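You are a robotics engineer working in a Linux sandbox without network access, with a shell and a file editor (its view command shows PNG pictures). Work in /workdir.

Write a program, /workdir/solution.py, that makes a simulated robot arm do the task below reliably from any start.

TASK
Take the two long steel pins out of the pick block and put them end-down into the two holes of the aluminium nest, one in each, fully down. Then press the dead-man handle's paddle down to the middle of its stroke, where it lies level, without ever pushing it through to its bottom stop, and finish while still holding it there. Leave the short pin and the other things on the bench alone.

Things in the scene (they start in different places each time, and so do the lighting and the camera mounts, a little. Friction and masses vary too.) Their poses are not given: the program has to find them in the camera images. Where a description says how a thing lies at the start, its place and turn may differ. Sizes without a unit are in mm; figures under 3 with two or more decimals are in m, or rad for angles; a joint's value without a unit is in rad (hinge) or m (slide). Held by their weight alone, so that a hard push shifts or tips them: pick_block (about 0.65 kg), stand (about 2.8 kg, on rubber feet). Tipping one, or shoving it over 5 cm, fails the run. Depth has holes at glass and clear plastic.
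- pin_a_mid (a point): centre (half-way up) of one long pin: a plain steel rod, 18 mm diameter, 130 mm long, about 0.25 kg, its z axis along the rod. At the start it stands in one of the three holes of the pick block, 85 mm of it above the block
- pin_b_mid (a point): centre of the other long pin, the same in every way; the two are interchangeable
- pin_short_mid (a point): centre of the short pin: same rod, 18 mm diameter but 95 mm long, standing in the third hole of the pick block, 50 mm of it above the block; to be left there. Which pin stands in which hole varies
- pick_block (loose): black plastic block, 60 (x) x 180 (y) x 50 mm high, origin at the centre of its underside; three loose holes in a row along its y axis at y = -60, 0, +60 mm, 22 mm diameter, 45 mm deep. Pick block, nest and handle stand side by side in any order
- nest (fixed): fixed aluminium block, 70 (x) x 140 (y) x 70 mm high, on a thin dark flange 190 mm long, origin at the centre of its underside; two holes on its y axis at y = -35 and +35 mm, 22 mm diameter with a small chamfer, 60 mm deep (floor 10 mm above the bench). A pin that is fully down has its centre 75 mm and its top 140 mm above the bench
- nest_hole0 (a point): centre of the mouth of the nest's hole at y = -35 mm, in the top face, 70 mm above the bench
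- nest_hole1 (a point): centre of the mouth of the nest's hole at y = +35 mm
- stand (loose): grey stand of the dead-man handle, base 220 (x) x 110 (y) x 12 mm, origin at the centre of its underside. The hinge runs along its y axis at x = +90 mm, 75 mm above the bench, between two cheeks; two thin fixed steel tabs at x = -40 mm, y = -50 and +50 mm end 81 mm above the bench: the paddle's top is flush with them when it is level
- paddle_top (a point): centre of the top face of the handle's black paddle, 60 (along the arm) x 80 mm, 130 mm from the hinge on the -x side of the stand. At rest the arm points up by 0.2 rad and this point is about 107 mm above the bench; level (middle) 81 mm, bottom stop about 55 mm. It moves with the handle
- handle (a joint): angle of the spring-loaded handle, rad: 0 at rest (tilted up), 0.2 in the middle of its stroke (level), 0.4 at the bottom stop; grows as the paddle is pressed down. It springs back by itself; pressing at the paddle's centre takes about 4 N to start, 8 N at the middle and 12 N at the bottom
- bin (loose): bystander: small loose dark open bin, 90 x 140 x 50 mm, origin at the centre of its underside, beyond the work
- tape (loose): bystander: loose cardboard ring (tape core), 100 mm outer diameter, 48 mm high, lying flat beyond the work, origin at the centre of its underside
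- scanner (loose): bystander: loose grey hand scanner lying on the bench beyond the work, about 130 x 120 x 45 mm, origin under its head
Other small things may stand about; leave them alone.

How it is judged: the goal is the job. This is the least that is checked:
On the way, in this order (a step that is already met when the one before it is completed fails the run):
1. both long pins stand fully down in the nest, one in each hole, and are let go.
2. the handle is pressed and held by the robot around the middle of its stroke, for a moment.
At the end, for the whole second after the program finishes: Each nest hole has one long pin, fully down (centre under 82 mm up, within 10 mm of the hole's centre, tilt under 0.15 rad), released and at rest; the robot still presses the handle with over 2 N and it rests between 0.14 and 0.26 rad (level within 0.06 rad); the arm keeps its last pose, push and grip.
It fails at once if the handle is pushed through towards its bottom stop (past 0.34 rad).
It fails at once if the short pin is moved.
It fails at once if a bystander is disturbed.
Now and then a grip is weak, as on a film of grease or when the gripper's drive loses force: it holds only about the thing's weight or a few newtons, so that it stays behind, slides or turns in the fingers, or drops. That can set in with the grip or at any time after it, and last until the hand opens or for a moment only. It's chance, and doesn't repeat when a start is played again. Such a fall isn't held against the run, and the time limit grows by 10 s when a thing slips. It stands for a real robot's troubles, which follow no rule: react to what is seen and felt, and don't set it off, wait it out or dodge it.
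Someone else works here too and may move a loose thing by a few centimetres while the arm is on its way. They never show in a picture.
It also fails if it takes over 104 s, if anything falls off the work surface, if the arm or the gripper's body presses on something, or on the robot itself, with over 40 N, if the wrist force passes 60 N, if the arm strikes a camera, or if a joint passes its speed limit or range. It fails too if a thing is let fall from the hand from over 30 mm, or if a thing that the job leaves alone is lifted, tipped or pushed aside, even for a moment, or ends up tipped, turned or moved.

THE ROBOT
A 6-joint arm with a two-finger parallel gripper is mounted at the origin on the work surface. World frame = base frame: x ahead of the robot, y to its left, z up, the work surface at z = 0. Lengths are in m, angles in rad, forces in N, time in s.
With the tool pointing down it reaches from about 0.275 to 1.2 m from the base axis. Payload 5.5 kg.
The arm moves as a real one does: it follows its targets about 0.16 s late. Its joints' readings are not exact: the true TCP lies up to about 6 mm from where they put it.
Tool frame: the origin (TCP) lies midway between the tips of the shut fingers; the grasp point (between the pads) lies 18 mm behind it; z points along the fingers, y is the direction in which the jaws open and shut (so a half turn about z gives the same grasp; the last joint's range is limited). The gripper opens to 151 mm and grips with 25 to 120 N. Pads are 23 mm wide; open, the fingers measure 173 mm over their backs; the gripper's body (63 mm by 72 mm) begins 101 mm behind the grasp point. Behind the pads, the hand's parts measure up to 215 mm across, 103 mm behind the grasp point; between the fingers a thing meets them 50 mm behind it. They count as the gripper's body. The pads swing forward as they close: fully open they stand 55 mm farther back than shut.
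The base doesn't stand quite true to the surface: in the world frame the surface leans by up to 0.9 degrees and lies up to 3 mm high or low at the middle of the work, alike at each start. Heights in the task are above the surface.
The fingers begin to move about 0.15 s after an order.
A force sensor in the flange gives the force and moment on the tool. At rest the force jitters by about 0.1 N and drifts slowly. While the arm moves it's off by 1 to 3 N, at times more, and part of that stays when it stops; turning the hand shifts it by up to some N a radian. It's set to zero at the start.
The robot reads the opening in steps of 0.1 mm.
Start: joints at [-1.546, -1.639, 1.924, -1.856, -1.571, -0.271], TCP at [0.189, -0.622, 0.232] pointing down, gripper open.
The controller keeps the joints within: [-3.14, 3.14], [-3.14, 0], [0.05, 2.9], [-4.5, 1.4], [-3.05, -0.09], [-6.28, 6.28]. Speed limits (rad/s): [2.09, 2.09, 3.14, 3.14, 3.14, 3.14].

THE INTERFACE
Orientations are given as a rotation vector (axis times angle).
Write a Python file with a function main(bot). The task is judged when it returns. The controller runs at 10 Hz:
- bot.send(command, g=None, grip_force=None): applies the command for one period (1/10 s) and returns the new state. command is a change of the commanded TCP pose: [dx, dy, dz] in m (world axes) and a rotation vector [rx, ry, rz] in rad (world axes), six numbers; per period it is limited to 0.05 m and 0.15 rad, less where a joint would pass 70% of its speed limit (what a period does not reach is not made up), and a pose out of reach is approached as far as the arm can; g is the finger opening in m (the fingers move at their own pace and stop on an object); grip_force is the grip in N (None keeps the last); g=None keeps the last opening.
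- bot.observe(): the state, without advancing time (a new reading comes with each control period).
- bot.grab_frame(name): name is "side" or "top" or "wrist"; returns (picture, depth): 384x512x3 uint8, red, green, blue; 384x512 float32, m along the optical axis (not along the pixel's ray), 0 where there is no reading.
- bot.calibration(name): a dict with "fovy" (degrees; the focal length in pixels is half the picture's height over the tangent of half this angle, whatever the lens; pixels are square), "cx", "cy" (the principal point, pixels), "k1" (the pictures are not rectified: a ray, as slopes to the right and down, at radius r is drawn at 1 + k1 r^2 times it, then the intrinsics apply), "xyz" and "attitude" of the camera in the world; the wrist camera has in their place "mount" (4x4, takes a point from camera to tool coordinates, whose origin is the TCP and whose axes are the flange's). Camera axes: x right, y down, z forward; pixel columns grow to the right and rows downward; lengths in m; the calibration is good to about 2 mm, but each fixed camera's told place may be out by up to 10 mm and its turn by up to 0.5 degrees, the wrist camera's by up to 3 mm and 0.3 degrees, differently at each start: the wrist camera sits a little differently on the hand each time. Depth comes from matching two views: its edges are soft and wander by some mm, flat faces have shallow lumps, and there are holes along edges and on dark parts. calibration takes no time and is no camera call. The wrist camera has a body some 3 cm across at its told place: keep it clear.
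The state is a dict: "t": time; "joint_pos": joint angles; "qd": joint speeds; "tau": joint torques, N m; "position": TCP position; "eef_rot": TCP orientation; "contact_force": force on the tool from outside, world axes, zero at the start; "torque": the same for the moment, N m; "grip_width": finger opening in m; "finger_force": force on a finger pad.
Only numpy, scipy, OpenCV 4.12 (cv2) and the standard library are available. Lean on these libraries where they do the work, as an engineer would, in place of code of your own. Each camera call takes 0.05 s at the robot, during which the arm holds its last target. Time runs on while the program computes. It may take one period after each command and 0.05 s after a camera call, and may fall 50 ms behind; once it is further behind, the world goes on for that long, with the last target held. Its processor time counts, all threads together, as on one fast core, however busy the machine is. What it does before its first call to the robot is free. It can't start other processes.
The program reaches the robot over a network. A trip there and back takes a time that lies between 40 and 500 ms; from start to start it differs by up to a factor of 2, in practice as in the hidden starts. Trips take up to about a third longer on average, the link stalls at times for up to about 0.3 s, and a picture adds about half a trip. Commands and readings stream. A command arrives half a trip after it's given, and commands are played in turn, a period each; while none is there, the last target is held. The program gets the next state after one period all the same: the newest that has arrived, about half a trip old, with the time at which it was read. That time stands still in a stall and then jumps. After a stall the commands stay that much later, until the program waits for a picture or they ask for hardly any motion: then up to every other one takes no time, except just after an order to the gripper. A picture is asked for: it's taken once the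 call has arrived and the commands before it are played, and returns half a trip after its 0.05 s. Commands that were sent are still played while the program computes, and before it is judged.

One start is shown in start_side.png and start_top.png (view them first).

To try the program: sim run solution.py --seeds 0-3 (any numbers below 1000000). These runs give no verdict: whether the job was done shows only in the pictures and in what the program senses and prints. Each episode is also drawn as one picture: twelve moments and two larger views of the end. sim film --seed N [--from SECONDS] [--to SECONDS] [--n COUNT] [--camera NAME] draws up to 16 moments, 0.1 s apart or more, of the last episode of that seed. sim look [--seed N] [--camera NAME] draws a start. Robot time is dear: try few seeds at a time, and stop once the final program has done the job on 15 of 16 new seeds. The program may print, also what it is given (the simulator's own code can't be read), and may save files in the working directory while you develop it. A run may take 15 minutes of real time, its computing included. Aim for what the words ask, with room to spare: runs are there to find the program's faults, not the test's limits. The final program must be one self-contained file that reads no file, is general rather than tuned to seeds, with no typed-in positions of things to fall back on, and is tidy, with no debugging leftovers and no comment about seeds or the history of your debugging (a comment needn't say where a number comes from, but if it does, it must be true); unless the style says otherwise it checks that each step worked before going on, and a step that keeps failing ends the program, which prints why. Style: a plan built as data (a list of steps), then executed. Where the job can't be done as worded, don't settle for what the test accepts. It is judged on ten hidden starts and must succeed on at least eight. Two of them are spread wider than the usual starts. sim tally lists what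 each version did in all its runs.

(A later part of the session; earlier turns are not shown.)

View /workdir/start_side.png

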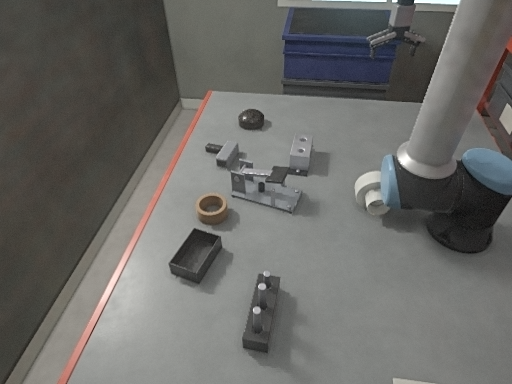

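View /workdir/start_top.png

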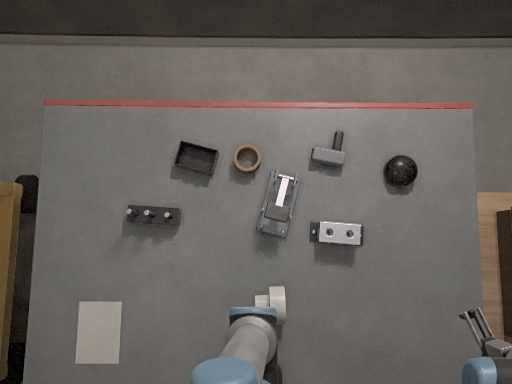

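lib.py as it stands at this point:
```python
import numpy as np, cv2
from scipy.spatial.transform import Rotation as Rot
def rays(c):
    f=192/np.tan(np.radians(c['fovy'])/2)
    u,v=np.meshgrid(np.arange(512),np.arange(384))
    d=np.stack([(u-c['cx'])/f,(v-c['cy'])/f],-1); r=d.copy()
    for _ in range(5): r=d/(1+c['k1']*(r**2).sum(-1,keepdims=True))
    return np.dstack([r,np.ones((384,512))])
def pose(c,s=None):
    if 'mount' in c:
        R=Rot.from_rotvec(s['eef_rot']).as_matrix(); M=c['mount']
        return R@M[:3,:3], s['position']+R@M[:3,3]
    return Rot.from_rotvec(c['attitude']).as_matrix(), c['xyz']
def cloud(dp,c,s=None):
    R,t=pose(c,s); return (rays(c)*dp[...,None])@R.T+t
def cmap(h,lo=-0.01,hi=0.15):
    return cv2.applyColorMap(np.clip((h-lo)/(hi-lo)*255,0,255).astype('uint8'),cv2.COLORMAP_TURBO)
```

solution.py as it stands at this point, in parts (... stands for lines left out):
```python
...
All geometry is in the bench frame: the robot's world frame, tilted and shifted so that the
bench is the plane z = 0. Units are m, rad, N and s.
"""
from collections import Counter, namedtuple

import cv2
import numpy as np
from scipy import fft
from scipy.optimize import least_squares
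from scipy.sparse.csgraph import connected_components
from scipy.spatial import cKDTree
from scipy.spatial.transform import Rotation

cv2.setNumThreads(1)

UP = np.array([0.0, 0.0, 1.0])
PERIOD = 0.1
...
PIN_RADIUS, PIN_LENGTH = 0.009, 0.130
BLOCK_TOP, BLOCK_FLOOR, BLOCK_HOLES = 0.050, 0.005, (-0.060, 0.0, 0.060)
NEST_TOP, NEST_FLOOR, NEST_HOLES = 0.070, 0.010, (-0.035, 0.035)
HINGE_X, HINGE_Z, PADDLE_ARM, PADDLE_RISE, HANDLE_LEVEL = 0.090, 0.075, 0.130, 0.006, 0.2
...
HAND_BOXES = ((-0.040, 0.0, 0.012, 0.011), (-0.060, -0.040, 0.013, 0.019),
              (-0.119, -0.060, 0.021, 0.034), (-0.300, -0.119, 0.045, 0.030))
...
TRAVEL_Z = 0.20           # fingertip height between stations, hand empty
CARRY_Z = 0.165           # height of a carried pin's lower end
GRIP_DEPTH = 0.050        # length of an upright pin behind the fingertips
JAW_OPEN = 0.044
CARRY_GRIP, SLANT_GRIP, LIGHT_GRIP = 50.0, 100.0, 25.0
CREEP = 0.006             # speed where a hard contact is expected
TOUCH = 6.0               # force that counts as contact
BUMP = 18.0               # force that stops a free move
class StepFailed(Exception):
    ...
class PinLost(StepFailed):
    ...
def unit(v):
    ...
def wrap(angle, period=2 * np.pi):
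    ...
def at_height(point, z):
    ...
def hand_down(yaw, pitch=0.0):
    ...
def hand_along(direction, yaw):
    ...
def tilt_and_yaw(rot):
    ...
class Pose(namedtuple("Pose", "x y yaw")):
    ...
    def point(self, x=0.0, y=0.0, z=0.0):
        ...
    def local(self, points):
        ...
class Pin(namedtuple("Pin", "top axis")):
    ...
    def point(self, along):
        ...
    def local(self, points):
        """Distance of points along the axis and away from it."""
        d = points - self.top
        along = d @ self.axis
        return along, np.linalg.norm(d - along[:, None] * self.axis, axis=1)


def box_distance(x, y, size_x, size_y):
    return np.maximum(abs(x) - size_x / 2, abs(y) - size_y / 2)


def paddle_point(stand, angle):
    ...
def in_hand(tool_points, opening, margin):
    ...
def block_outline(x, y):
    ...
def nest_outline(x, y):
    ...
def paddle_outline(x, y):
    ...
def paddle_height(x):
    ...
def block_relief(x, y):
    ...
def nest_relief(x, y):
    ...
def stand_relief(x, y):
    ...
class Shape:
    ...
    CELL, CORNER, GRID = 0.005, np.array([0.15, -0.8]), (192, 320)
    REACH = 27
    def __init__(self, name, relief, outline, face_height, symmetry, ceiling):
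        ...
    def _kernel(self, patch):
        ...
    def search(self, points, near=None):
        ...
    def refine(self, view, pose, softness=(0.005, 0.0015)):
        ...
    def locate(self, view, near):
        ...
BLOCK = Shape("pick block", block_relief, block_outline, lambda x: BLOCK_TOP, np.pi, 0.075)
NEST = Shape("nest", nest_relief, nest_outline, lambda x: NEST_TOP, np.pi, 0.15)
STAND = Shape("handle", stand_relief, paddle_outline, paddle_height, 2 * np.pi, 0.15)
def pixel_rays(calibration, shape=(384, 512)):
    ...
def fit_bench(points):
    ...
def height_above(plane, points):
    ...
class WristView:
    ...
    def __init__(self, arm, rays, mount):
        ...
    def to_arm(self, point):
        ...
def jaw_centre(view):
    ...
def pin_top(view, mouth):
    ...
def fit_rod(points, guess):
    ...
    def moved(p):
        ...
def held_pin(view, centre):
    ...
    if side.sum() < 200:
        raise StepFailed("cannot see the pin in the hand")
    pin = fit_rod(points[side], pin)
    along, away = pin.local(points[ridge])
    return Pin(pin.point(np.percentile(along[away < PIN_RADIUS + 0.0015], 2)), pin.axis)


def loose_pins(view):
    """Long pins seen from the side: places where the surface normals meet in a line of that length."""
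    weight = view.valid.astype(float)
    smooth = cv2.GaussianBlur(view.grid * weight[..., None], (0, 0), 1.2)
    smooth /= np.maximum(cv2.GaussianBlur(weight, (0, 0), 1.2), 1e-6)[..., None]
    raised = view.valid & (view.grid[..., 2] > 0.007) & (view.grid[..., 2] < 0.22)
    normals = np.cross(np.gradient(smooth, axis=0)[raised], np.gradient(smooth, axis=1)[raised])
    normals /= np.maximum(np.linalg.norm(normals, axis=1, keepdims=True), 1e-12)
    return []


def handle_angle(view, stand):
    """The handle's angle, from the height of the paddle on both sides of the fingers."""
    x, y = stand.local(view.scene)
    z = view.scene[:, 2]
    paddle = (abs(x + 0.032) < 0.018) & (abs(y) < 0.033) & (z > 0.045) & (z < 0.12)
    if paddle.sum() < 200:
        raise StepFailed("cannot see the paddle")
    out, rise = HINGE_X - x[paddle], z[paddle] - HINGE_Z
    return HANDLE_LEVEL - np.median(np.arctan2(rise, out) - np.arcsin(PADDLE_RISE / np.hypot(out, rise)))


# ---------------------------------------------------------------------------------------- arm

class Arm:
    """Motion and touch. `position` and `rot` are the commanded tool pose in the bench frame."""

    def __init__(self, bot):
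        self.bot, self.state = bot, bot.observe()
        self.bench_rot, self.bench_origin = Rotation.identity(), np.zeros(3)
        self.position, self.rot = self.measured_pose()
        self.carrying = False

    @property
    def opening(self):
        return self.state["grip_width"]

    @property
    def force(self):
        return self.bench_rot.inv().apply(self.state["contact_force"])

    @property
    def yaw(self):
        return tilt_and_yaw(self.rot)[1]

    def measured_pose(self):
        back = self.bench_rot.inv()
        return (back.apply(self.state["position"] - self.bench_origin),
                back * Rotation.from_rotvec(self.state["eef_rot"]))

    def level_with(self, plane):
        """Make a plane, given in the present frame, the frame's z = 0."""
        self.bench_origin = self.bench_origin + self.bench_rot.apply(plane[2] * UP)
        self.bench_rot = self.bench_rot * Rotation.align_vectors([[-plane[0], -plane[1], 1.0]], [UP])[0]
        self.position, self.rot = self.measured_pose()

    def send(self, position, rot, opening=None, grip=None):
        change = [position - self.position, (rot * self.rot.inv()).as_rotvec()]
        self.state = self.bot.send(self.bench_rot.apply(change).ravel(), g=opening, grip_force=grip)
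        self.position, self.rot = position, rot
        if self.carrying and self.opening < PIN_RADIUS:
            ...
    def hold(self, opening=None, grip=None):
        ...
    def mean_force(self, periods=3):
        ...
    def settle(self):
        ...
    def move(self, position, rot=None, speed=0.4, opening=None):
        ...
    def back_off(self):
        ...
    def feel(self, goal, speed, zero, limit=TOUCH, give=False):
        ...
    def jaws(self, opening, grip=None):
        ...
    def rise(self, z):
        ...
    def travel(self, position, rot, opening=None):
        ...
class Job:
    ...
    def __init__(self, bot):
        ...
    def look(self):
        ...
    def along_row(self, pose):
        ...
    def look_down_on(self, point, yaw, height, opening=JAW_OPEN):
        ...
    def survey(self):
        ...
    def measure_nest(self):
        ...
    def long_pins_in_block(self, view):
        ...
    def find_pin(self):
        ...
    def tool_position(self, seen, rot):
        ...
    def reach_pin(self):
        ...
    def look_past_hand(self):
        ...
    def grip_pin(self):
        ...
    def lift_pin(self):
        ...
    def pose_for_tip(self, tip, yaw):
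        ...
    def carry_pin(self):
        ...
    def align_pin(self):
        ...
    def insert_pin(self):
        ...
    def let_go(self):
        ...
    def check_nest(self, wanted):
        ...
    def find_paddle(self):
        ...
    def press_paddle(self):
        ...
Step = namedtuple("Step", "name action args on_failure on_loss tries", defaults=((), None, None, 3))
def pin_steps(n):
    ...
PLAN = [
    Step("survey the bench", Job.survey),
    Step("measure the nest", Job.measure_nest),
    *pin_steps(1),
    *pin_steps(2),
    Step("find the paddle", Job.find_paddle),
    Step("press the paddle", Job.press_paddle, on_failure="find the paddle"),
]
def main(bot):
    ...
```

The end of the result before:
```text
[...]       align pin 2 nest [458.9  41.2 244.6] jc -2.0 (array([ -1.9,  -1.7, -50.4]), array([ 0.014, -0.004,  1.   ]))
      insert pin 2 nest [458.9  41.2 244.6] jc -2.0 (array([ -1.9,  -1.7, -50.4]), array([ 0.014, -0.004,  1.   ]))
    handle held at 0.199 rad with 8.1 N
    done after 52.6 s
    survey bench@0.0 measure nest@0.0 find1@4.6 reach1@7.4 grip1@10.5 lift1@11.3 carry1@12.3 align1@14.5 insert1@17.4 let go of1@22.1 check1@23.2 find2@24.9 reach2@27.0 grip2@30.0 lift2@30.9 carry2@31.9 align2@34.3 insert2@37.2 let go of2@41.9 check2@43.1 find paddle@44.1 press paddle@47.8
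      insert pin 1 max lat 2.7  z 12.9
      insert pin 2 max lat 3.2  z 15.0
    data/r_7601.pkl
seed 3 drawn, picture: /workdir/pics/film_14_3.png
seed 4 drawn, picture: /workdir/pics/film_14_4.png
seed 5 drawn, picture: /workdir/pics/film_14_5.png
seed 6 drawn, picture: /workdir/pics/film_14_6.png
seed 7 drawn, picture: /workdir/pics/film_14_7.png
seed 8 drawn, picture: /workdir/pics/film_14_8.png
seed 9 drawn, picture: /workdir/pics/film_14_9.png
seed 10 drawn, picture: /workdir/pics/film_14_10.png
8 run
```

```bash
cd /workdir; python3 -c "
import pickle,glob,numpy as np
for f in glob.glob('data/r_*'):
    d=pickle.load(open(f,'rb')); L=d['L']
    ff=[(l[0],l[3]['t'],round(l[3]['finger_force'],1)) for l in L if l[0].split()[0] in('lift','carry','align') and l[3]['finger_force']<40]
    ts=np.array([l[3]['t'] for l in L]); print(f,ff[:3],len(ff),'stalls',(np.diff(ts)==0).sum())
d=pickle.load(open('data/r_43492.pkl','rb'))
for st,c,g,s in d['L']:
    if 12.6<s['t']<15.2 or 26.8<s['t']<32: print(st,s['t'],(c[:3]*1000).round(1),s['position'][2].round(4),s['contact_force'].round(1),round(s['finger_force'],1),round(s['grip_width'],4))
import lib
F=d['F'][0]; P=lib.cloud(F['f'][1],d['cal']['top'])[F['f'][1]>0]; m=(np.hypot(P[:,0]-.25,P[:,1]+.06)<.04); print(np.percentile(P[m,2],[50,99]))
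"
```

```text
data/r_6061.pkl [] 0 stalls 4
data/r_4199.pkl [] 0 stalls 2
data/r_25408.pkl [('carry pin 1', 11.4167, 16.8)] 1 stalls 1
data/r_73971.pkl [] 0 stalls 0
data/r_89526.pkl [] 0 stalls 3
data/r_55602.pkl [] 0 stalls 2
data/r_43492.pkl [('lift pin 1', 13.45, 7.1), ('lift pin 1', 13.5333, 6.8), ('lift pin 1', 13.65, 6.7)] 20 stalls 9
data/r_7601.pkl [] 0 stalls 0
data/r_20781.pkl [] 0 stalls 4
grip pin 1 12.75 [0. 0. 0.] 0.0946 [ 0.6 -1.6  0.7] 0.0 0.044
grip pin 1 12.8417 [0. 0. 0.] 0.0946 [ 0.4 -1.5  0.6] 0.0 0.044
grip pin 1 12.95 [0. 0. 0.] 0.0946 [ 0.6 -1.6  0.7] 0.0 0.0389
grip pin 1 13.05 [0. 0. 0.] 0.0946 [ 0.9 -1.5  0.8] 0.0 0.023
grip pin 1 13.1417 [0. 0. 0.] 0.095 [ 0.7 -1.4  3.8] 50.0 0.0156
grip pin 1 13.25 [0. 0. 0.] 0.095 [ 0.5 -1.6  4.1] 50.1 0.0156
lift pin 1 13.3417 [-0.   0.1  3.6] 0.0949 [ 0.9 -1.5  4.2] 50.1 0.0156
lift pin 1 13.45 [-0.1  0.2  8.7] 0.0948 [ 1.1 -1.6 -1.1] 7.1 0.0176
lift pin 1 13.5333 [-0.1  0.2 10.4] 0.0963 [ 1.1 -1.3 -1.8] 6.8 0.0176
lift pin 1 13.65 [-0.1  0.2  8.7] 0.1025 [ 1.3 -1.5 -1.7] 6.7 0.0176
lift pin 1 13.75 [-0.   0.1  3.6] 0.1107 [ 1.9 -0.8 -0.3] 5.9 0.0176
lift pin 1 13.8417 [0. 0. 0.] 0.1188 [ 1.2 -1.4  0.8] 4.7 0.0176
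lift pin 1 13.95 [0. 0. 0.] 0.1258 [ 0.4 -1.1 -0.3] 6.2 0.0174
lift pin 1 14.05 [0. 0. 0.] 0.1285 [ 0.8 -1.1 -0.7] 6.7 0.0173
lift pin 1 14.1417 [0. 0. 0.] 0.1292 [ 0.9 -1.  -0.8] 6.7 0.0172
lift pin 1 14.4667 [0. 0. 0.] 0.1295 [ 0.9 -0.7 -1.1] 6.7 0.0172
lift pin 1 14.5667 [0. 0. 0.] 0.1295 [ 1.1 -0.6 -0.9] 6.7 0.0172
lift pin 1 14.5917 [0. 0. 0.] 0.1295 [ 1.1 -0.5 -0.9] 6.7 0.0172
lift pin 1 14.5917 [0. 0. 0.] 0.1295 [ 1.1 -0.5 -0.9] 6.7 0.0172
lift pin 1 14.8583 [0. 0. 0.] 0.1296 [ 0.9 -0.7 -0. ] 0.0 0.0355
lift pin 1 14.9667 [0. 0. 0.] 0.1296 [ 0.9 -0.8 -0.2] 0.0 0.044
lift pin 1 15.05 [-0.1  0.1  5.2] 0.1296 [ 0.9 -0.9 -0.2] 0.0 0.044
lift pin 1 15.1583 [-0.2  0.3 13. ] 0.1296 [ 1.1 -0.5  0.1] 0.0 0.044
align pin 1 26.8667 [-0.2 -0.1 -2.3] 0.1653 [ 0.4 -0.7 -1. ] 49.7 0.0156
insert pin 1 26.975 [0. 0. 0.] 0.1622 [ 0.7 -0.6 -2.3] 49.7 0.0156
insert pin 1 27.075 [0. 0. 0.] 0.1594 [ 0.2 -1.2 -2.3] 49.7 0.0156
insert pin 1 27.175 [0. 0. 0.] 0.1581 [ 0.9 -1.2 -1.9] 49.7 0.0156
insert pin 1 27.275 [0. 0. 0.] 0.1578 [ 0.7 -0.9 -1.5] 49.7 0.0156
insert pin 1 27.3667 [0. 0. 0.] 0.1577 [ 0.7 -0.9 -1.5] 49.7 0.0156
insert pin 1 27.475 [0. 0. 0.] 0.1577 [ 0.6 -0.9 -1.4] 49.7 0.0156
insert pin 1 27.5667 [ 0.  -0.  -0.6] 0.1577 [ 0.5 -0.9 -1.6] 49.7 0.0156
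insert pin 1 27.675 [ 0.  -0.  -0.6] 0.1577 [ 1.  -1.  -1.6] 49.7 0.0156
insert pin 1 27.775 [ 0.  -0.  -0.6] 0.1574 [ 0.4 -1.  -1.5] 49.7 0.0156
insert pin 1 27.875 [ 0.  -0.  -0.6] 0.1569 [ 0.3 -1.2 -1.8] 49.7 0.0156
insert pin 1 27.975 [ 0.  -0.  -0.6] 0.1563 [ 0.5 -1.3 -2. ] 49.7 0.0156
insert pin 1 28.0667 [ 0.  -0.  -0.6] 0.1558 [ 0.3 -0.7 -1.9] 49.7 0.0156
insert pin 1 28.175 [ 0.  -0.  -0.6] 0.1551 [ 0.4 -1.  -1.3] 49.7 0.0156
insert pin 1 28.2583 [ 0.  -0.  -0.6] 0.1546 [ 0.6 -0.4 -1.9] 49.7 0.0156
insert pin 1 28.3667 [ 0.  -0.  -0.6] 0.154 [ 1.2 -0.1 -1.6] 49.7 0.0156
insert pin 1 28.475 [ 0.  -0.  -0.6] 0.1533 [ 0.9 -0.7 -2.2] 49.7 0.0156
insert pin 1 28.575 [ 0.  -0.  -0.6] 0.1527 [ 0.7 -0.6 -2.1] 49.7 0.0156
insert pin 1 28.6667 [ 0.  -0.  -0.6] 0.1522 [ 1.  -1.  -2.4] 49.7 0.0156
insert pin 1 28.7667 [ 0.  -0.  -0.6] 0.1516 [ 0.6 -0.9 -2.4] 49.7 0.0156
insert pin 1 28.875 [ 0.  -0.  -0.2] 0.1509 [ 0.5 -1.5 -2.6] 49.7 0.0156
insert pin 1 28.975 [ 0.1 -0.  -4. ] 0.1503 [ 0.3 -0.9 -2.7] 49.7 0.0156
insert pin 1 29.075 [ 0.1 -0.  -4. ] 0.1498 [ 0.4 -0.9 -2. ] 49.7 0.0156
insert pin 1 29.175 [ 0.1 -0.  -4. ] 0.1478 [ 0.8 -1.2 -2.2] 49.7 0.0156
insert pin 1 29.275 [ 0.1 -0.  -4. ] 0.1443 [-0.1 -1.4 -2.1] 49.7 0.0156
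insert pin 1 29.3667 [ 0.1 -0.  -4. ] 0.1408 [ 0.2 -0.2 -2.1] 49.7 0.0156
insert pin 1 29.4667 [ 0.1 -0.  -4. ] 0.1368 [ 0.9 -1.2 -1.8] 49.7 0.0156
insert pin 1 29.5667 [ 0.1 -0.  -4. ] 0.1328 [ 1.1 -0.1 -2.4] 49.7 0.0156
insert pin 1 29.675 [ 0.1 -0.  -4. ] 0.1285 [ 0.5 -0.7 -2.5] 49.7 0.0156
insert pin 1 29.775 [ 0.1 -0.  -4. ] 0.1245 [ 0.1 -1.3 -1.7] 49.7 0.0156
insert pin 1 29.875 [ 0.1 -0.  -4. ] 0.1205 [ 0.5 -0.3 -1.6] 49.7 0.0156
insert pin 1 29.975 [ 0.1 -0.  -4. ] 0.1165 [ 0.6  0.  -1.3] 49.7 0.0156
insert pin 1 30.075 [ 0.1 -0.  -4. ] 0.1125 [ 0.1 -0.4 -2.8] 49.7 0.0156
insert pin 1 30.175 [ 0. -0. -2.] 0.1085 [ 0.2 -0.5 -2.4] 49.7 0.0156
insert pin 1 30.2667 [ 0.  -0.  -0.1] 0.1049 [ 1.1 -0.8 -1.8] 49.7 0.0156
insert pin 1 30.3667 [ 0.  -0.  -0.1] 0.1018 [ 0.4 -1.7 -2.3] 49.7 0.0156
insert pin 1 30.4667 [ 0.  -0.  -0.6] 0.1002 [ 0.4 -0.3 -1.6] 49.7 0.0156
insert pin 1 30.5667 [ 0.  -0.  -0.6] 0.0997 [ 0.5 -0.5 -1.7] 49.7 0.0156
insert pin 1 30.675 [ 0.  -0.  -0.6] 0.0992 [ 0.4 -0.3 -1.8] 49.7 0.0156
insert pin 1 30.775 [ 0.  -0.  -0.6] 0.0987 [ 0.5 -0.7 -1.8] 49.7 0.0156
insert pin 1 30.8417 [ 0.  -0.  -0.6] 0.0983 [ 1.  -0.3 -2.1] 49.7 0.0156
insert pin 1 30.9667 [ 0.  -0.  -0.6] 0.0975 [ 0.4 -0.6 -1.5] 49.7 0.0156
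insert pin 1 31.075 [ 0.  -0.  -0.6] 0.0969 [-0.2 -0.4 -1.6] 49.7 0.0156
insert pin 1 31.175 [ 0.  -0.  -0.6] 0.0964 [ 0.3 -0.6 -1.8] 49.7 0.0156
insert pin 1 31.275 [ 0.  -0.  -0.6] 0.0958 [ 0.3 -0.5 -1.8] 49.7 0.0156
insert pin 1 31.375 [ 0.  -0.  -0.6] 0.0953 [-0.6 -0.2  3.7] 50.2 0.0156
insert pin 1 31.475 [ 0.  -0.  -0.6] 0.0952 [-3.3 -1.1 11.4] 51.2 0.0156
insert pin 1 31.5667 [0.  0.4 2.1] 0.0951 [-4.9 -1.1 18.5] 52.2 0.0156
let go of pin 1 31.675 [0. 0. 0.] 0.095 [-5.7 -1.1 24.8] 53.1 0.0156
let go of pin 1 31.775 [0. 0. 0.] 0.0952 [-2.5 -1.6  9.8] 51.2 0.0156
let go of pin 1 31.8667 [0. 0. 0.] 0.0952 [ 0.5 -1.2 -1.4] 35.1 0.0162
let go of pin 1 31.975 [0. 0. 0.] 0.0951 [-0.6 -0.4 -0.2] 0.0 0.0326
[0.18790162 0.28987798]
```

```bash
cd /workdir; cat > hook1.py <<'E'
CARRY_GRIP=25.0
_n=[0]
def HOOK(name,job):
    arm=job.arm
    if name=='let go of pin 1':
        z=arm.mean_force(); o=[]
        for i in range(14):
            arm.send(arm.position-.0005*UP,arm.rot); o.append(round((arm.force-z)[2],1))
            if o[-1]>36: break
        print('push',[float(x) for x in o]); arm.back_off()
    if name=='carry pin 2':
        send=arm.send; k=[0]; a=np.array(job.block.point()); b=job.nest.point()
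        fr=0.15+0.7*((job.nest.x*1e4)%1)
        def s2(p,r,opening=None,grip=None):
            if np.linalg.norm((p-a)[:2])>fr*np.linalg.norm(a-b) and p[2]>.22: opening=0.03; k[0]+=1
            if k[0]>3: raise PinLost('staged')
            send(p,r,opening,grip)
        arm.send=s2
        try: job.carry_pin()
        except PinLost: pass
        arm.send=send; arm.carrying=False; p=arm.position; print('lost at',p,fr)
        for h in (.3,.3,.2):
            job.look_down_on(p,np.arctan2(p[1],p[0])-np.pi/2,h)
        job.bot.grab_frame('top')
        raise SystemError
E
cat solution.py wrap.py hook1.py > dev.py; sim run dev.py --seeds 11-13 | grep -v "^      \|File\|Trace" | cut -c1-250
```

```text
seed 11: stopped at 24.58 s: the force at the wrist passed 60 N (24.58 s, 0.25 s of it while the program computed)
  peaks (forces smoothed over 0.04 s; joint_speed as a share of its limit): {'wrist_N': 60.14, 'joint_speed': 0.32}
  printed:
seed 12: stopped at 22.96 s: the force at the wrist passed 60 N (22.96 s, 0.28 s of it while the program computed)
  peaks (forces smoothed over 0.04 s; joint_speed as a share of its limit): {'wrist_N': 60.24, 'joint_speed': 0.27}
  printed:
seed 13: stopped at 22.67 s: the force at the wrist passed 60 N (22.67 s, 0.21 s of it while the program computed)
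  peaks (forces smoothed over 0.04 s; joint_speed as a share of its limit): {'wrist_N': 60.14, 'joint_speed': 0.31}
  printed:
seed 11 drawn, picture: /workdir/pics/film_17_11.png
seed 12 drawn, picture: /workdir/pics/film_17_12.png
seed 13 drawn, picture: /workdir/pics/film_17_13.png
3 run
```

```bash
cd /workdir; python3 - <<'E'
s=open('hook1.py').read()
a=s.index("    if name=='let go"); b=s.index("    if name=='carry")
s=s[:a]+s[b:]; s=s.replace("CARRY_GRIP=25.0\n","").replace('carry pin 2','carry pin 1')
open('hook1.py','w').write(s)
E
cat solution.py wrap.py hook1.py > dev.py; sim run dev.py --seeds 11-14 | grep -v "^      \|File\|Trace" | cut -c1-250 | tee o.txt
python3 -c "
import pickle,re,cv2,numpy as np,lib
R=[]
for f in re.findall(r'data/r_\d+.pkl',open('o.txt').read()):
    F=pickle.load(open(f,'rb'))['F']; R.append(np.hstack([F[i]['f'][0][...,::-1] for i in (-4,-2,-1)]))
cv2.imwrite('m.png',np.vstack(R))"
```

View /workdir/m.png

```text
seed 11: ran (19.72 s, 0.32 s of it while the program computed)
  peaks (forces smoothed over 0.04 s; joint_speed as a share of its limit): {'wrist_N': 5.69, 'joint_speed': 0.3}
  printed:
    lost at [0.56723445 0.06296409 0.24434489] 0.31037476923484064
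    SystemError
    
    survey bench@0.0 measure nest@0.0 find1@3.4 reach1@7.3 grip1@10.5 lift1@11.4 carry1@12.4
    data/r_40486.pkl
seed 12: ran (18.71 s, 0.17 s of it while the program computed)
  peaks (forces smoothed over 0.04 s; joint_speed as a share of its limit): {'wrist_N': 6.82, 'joint_speed': 0.27}
  printed:
    lost at [ 0.52016281 -0.05473539  0.24439523] 0.5707993145006185
    SystemError
    
    survey bench@0.0 measure nest@0.0 find1@4.3 reach1@6.8 grip1@9.9 lift1@10.8 carry1@11.8
    data/r_44059.pkl
seed 13: ran (18.92 s, 0.25 s of it while the program computed)
  peaks (forces smoothed over 0.04 s; joint_speed as a share of its limit): {'wrist_N': 6.0, 'joint_speed': 0.31}
  printed:
    lost at [ 0.59120645 -0.11092318  0.24442412] 0.7428943790490848
    SystemError
    
    survey bench@0.0 measure nest@0.0 find1@4.0 reach1@6.5 grip1@9.8 lift1@10.6 carry1@11.6
    data/r_91729.pkl
seed 14: ran (16.95 s, 0.19 s of it while the program computed)
  peaks (forces smoothed over 0.04 s; joint_speed as a share of its limit): {'wrist_N': 6.96, 'joint_speed': 0.32}
  printed:
    lost at [ 0.54847024 -0.21447191  0.24433014] 0.2584049032405346
    SystemError
    
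    survey bench@0.0 measure nest@0.0 find1@2.6 reach1@5.2 grip1@8.2 lift1@9.0 carry1@10.0
    data/r_14391.pkl
seed 11 drawn, picture: /workdir/pics/film_21_11.png
seed 12 drawn, picture: /workdir/pics/film_21_12.png
seed 13 drawn, picture: /workdir/pics/film_21_13.png
seed 14 drawn, picture: /workdir/pics/film_21_14.png
4 run
```

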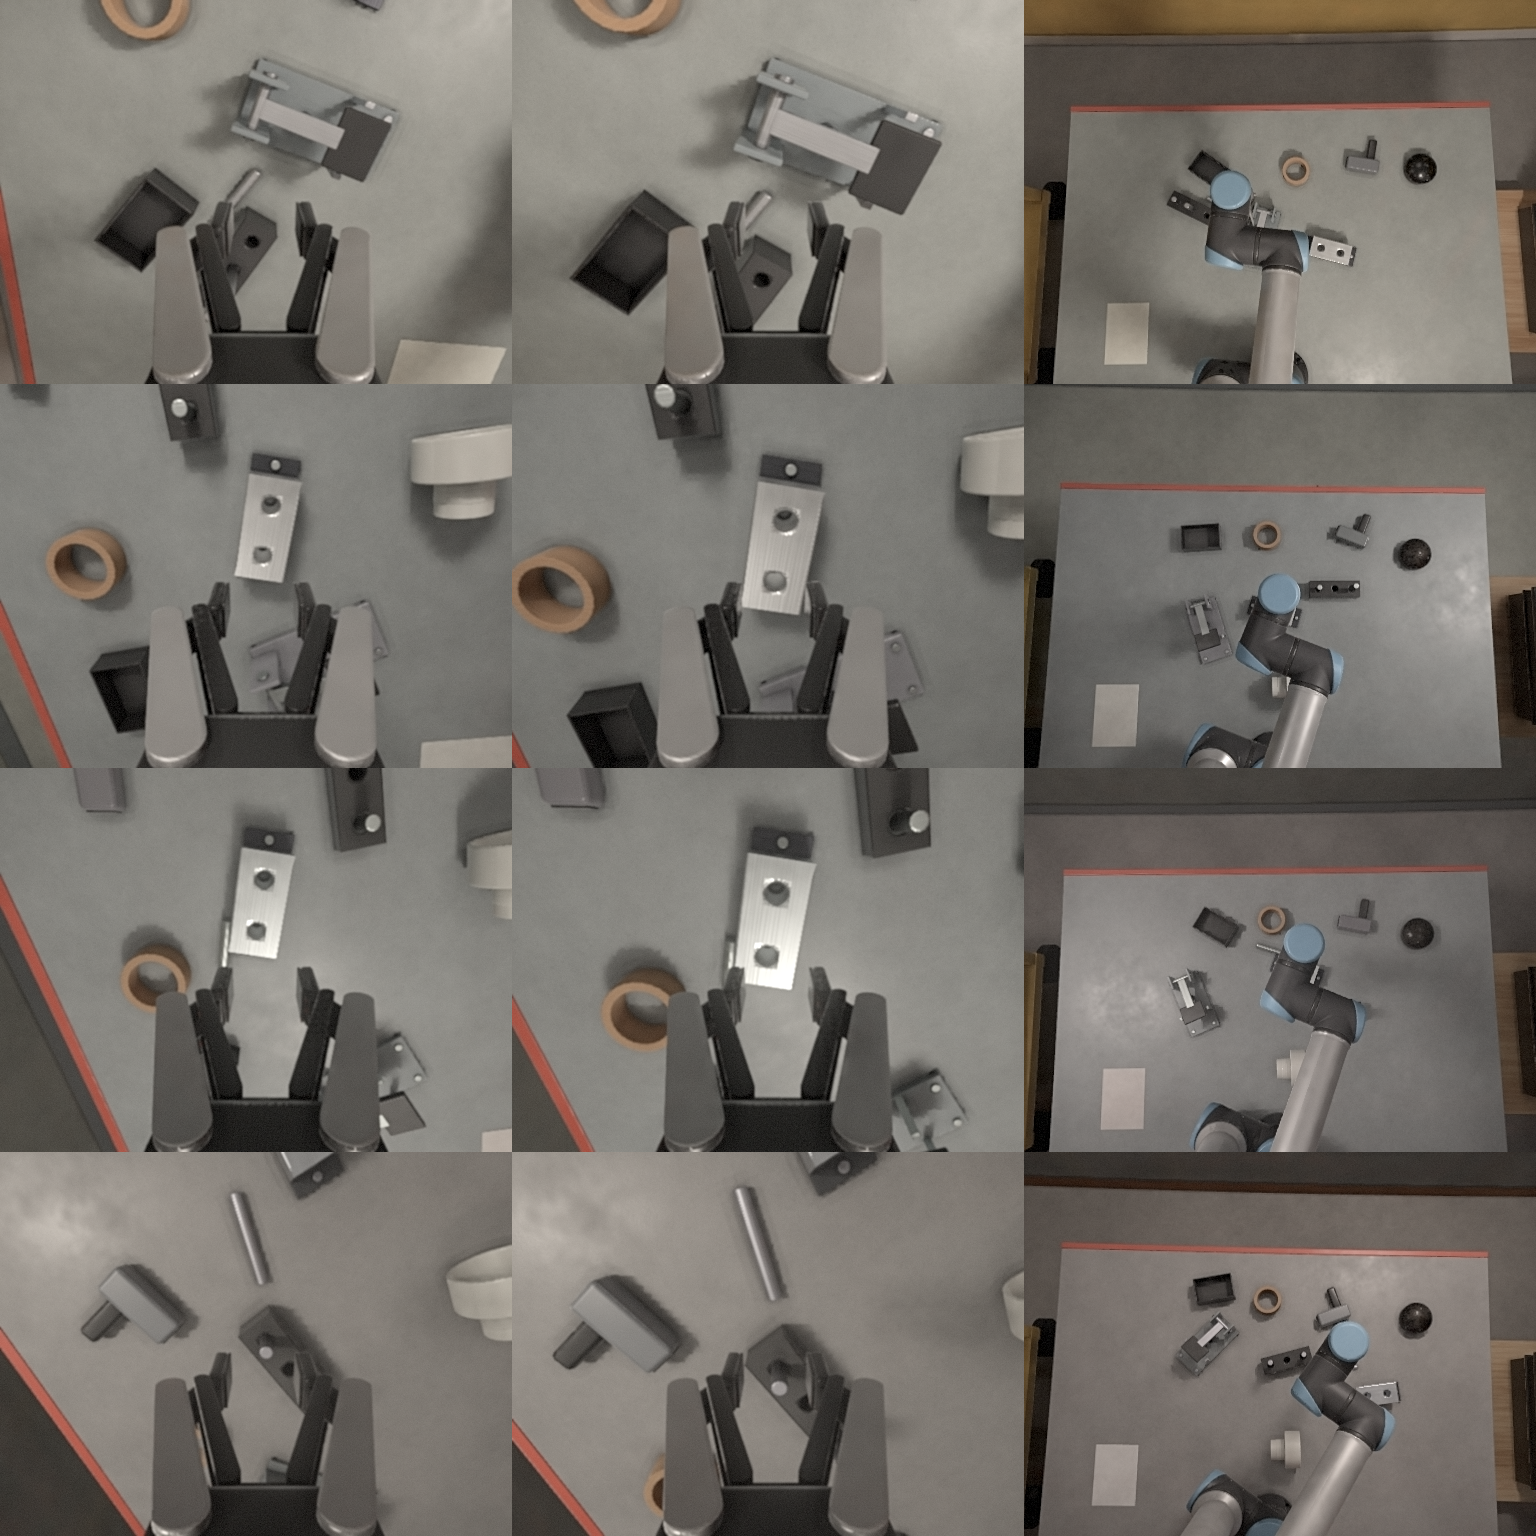

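```bash
cd /workdir; python3 - <<'E'
s=open('solution.py').read()
a=s.index("def loose_pins"); b=s.index("def handle_angle")
s=s[:a]+'''def loose_pins(view):
    """Stretches of pin seen from the side, as (pin, visible length), the longest first."""
    weight = view.valid.astype(np.float32)
    smooth = cv2.GaussianBlur(view.grid * weight[..., None], (0, 0), 1.2)
    smooth /= np.maximum(cv2.GaussianBlur(weight, (0, 0), 1.2), 1e-6)[..., None]
    heights = np.where(view.valid, smooth[..., 2], cv2.medianBlur(smooth[..., 2].astype(np.float32), 5))
    narrow = cv2.morphologyEx(heights.clip(0), cv2.MORPH_TOPHAT, cv2.getStructuringElement(cv2.MORPH_ELLIPSE, (25, 25)))
    ridge = view.valid & (narrow > 0.005) & (heights > 0.01) & (heights < 0.21)
    normals = np.cross(np.gradient(smooth, axis=0)[ridge], np.gradient(smooth, axis=1)[ridge])
    normals /= np.maximum(np.linalg.norm(normals, axis=1, keepdims=True), 1e-12)
    centres = smooth[ridge] - PIN_RADIUS * normals      # on a pin, these fall on its axis
    raised = view.scene[view.scene[:, 2] > 0.008]
    rng, found = np.random.default_rng(0), []
    for _ in range(14):
        if len(centres) < 80:
            break
        sample = centres[rng.choice(len(centres), min(len(centres), 1200), replace=False)]
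        pairs = cKDTree(sample[:400]).query_pairs(0.08, output_type="ndarray")
        pairs = pairs[np.linalg.norm(sample[pairs[:, 0]] - sample[pairs[:, 1]], axis=1) > 0.025]
        if not len(pairs):
            break
        lines = [Pin(sample[i], unit(sample[j] - sample[i])) for i, j in rng.permutation(pairs)[:150]]
        line = max(lines, key=lambda line: line.covers(sample, 0.003).sum())
        rod = rod_along(line, centres[line.covers(centres, 0.003)], raised)
        if rod is not None:
            found.append(rod)
        centres = centres[~line.covers(centres, 0.007)]
    return sorted(found, key=lambda rod: -rod[1])


def rod_along(line, centres, points):
    """The (pin, visible length) that lies along a line, or None if the surface there is not a pin's."""
    first, last = np.percentile(line.local(centres)[0], [3, 97])
    points = points[line.covers(points, 0.02, 2 * PIN_LENGTH)]
    along, away = line.local(points)
    side = (along > first) & (along < last) & (away < PIN_RADIUS + 0.004)
    if side.sum() < 100:
        return None
    pin = fit_rod(points[side], Pin(line.point(first), line.axis))
    along, away = pin.local(points)
    on_rod = abs(away - PIN_RADIUS) < 0.0015
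    # Walk along the axis: on a pin, nearly all that is seen close to the axis lies on its side.
    edges = np.arange(-PIN_LENGTH, 2 * PIN_LENGTH, 0.005)
    fitting, close = (np.histogram(along[m], edges)[0] for m in (on_rod, away < PIN_RADIUS + 0.005))
    runs, count = ndimage.label(ndimage.binary_closing((fitting >= 10) & (fitting > 0.6 * close), np.ones(3)))
    if not count:
        return None
    run = np.flatnonzero(runs == np.bincount(runs)[1:].argmax() + 1)
    body = on_rod & (along > edges[run[0]] - 0.003) & (along < edges[run[-1] + 1] + 0.003)
    first, last = np.percentile(along[body], [1, 99])
    if not 0.045 < last - first < PIN_LENGTH + 0.012 or fitting[run].sum() < 0.72 * close[run].sum():
        return None
    return Pin(pin.point((first + last - PIN_LENGTH) / 2), pin.axis), last - first


'''+s[b:]
s=s.replace('''        return along, np.linalg.norm(d - along[:, None] * self.axis, axis=1)
''','''        return along, np.linalg.norm(d - along[:, None] * self.axis, axis=1)

    def covers(self, points, radius, reach=PIN_LENGTH):
        """Which points are within `radius` of the axis and, along it, within `reach` of the top."""
        along, away = self.local(points)
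        return (abs(along) < reach) & (away < radius)
''')
s=s.replace("from scipy import fft\n","from scipy import fft, ndimage\n").replace("from scipy.sparse.csgraph import connected_components\n","")
open('solution.py','w').write(s)
E
cat > off.py <<'E'
import pickle,numpy as np,solution as S,time,cv2,lib
from scipy.spatial.transform import Rotation as R
_r={}
def view(d,F):
    class B:
        def grab_frame(s,n): return F['f']
        def observe(s): return F['state']
    a=S.Arm(B()); a.bench_rot=R.from_rotvec(F['br']); a.bench_origin=F['bo']; a.settle=lambda:None
    if 'r' not in _r: _r['r']=lib.rays(d['cal']['wrist'])
    return S.WristView(a,_r['r'],d['cal']['wrist']['mount'])
def draw(v,F,rods):
    im=F['f'][0][...,::-1].copy()
    for p,l in rods:
        al,aw=p.local(v.grid.reshape(-1,3)); m=((aw<.011)&(abs(al-.065)<l/2)).reshape(384,512); im[m]=(0,0,255) if l>.115 else (0,200,255)
    return im
if __name__=='__main__':
  import re,sys
  rows=[]
  for f in re.findall(r'data/r_\d+.pkl',open('o.txt').read()):
    d=pickle.load(open(f,'rb')); r=[]
    for i in (2,-4,-2):
        F=d['F'][i]; v=view(d,F); t=time.time(); rods=S.loose_pins(v); print(f,i,round(time.time()-t,2),[(p.point(.065).round(3).tolist(),p.axis.round(2).tolist(),round(l,3)) for p,l in rods]); r.append(draw(v,F,rods))
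    rows.append(np.hstack(r))
  cv2.imwrite('m.png',np.vstack(rows))
E
OMP_NUM_THREADS=1 python3 off.py
```

View /workdir/m.png

```text
data/r_40486.pkl 2 1.23 []
data/r_40486.pkl -4 0.84 [([0.582, 0.189, 0.008], [0.51, 0.86, 0.02], np.float64(0.064))]
data/r_40486.pkl -2 0.73 [([0.598, 0.09, 0.053], [0.04, -0.01, -1.0], np.float64(0.074)), ([0.572, 0.057, 0.074], [-0.25, -0.97, 0.01], np.float64(0.056)), ([0.741, -0.017, 0.039], [-0.96, 0.27, -0.0], np.float64(0.054)), ([0.578, 0.183, 0.009], [-0.53, -0.85, -0.01], np.float64(0.05))]
data/r_44059.pkl 2 1.0 [([0.311, -0.057, 0.076], [0.07, 0.12, -0.99], np.float64(0.047))]
data/r_44059.pkl -4 0.52 []
data/r_44059.pkl -2 0.54 [([0.396, 0.212, 0.104], [0.3, -0.95, -0.0], np.float64(0.072))]
data/r_91729.pkl 2 0.55 [([0.463, 0.244, 0.048], [0.0, -0.01, -1.0], np.float64(0.065))]
data/r_91729.pkl -4 0.62 []
data/r_91729.pkl -2 0.85 [([0.462, 0.243, 0.048], [-0.07, -0.04, 1.0], np.float64(0.065))]
data/r_14391.pkl 2 0.73 [([0.565, -0.048, 0.092], [0.0, -0.02, 1.0], np.float64(0.08)), ([0.583, -0.106, 0.074], [-0.03, 0.01, 1.0], np.float64(0.053))]
data/r_14391.pkl -4 0.59 [([0.558, -0.245, 0.008], [-0.06, -1.0, 0.0], np.float64(0.124)), ([0.586, -0.107, 0.075], [-0.0, -0.01, 1.0], np.float64(0.05))]
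data/r_14391.pkl -2 0.6 [([0.557, -0.244, 0.008], [-0.06, -1.0, 0.0], np.float64(0.125)), ([0.585, -0.107, 0.07], [-0.01, 0.0, 1.0], np.float64(0.061))]
```

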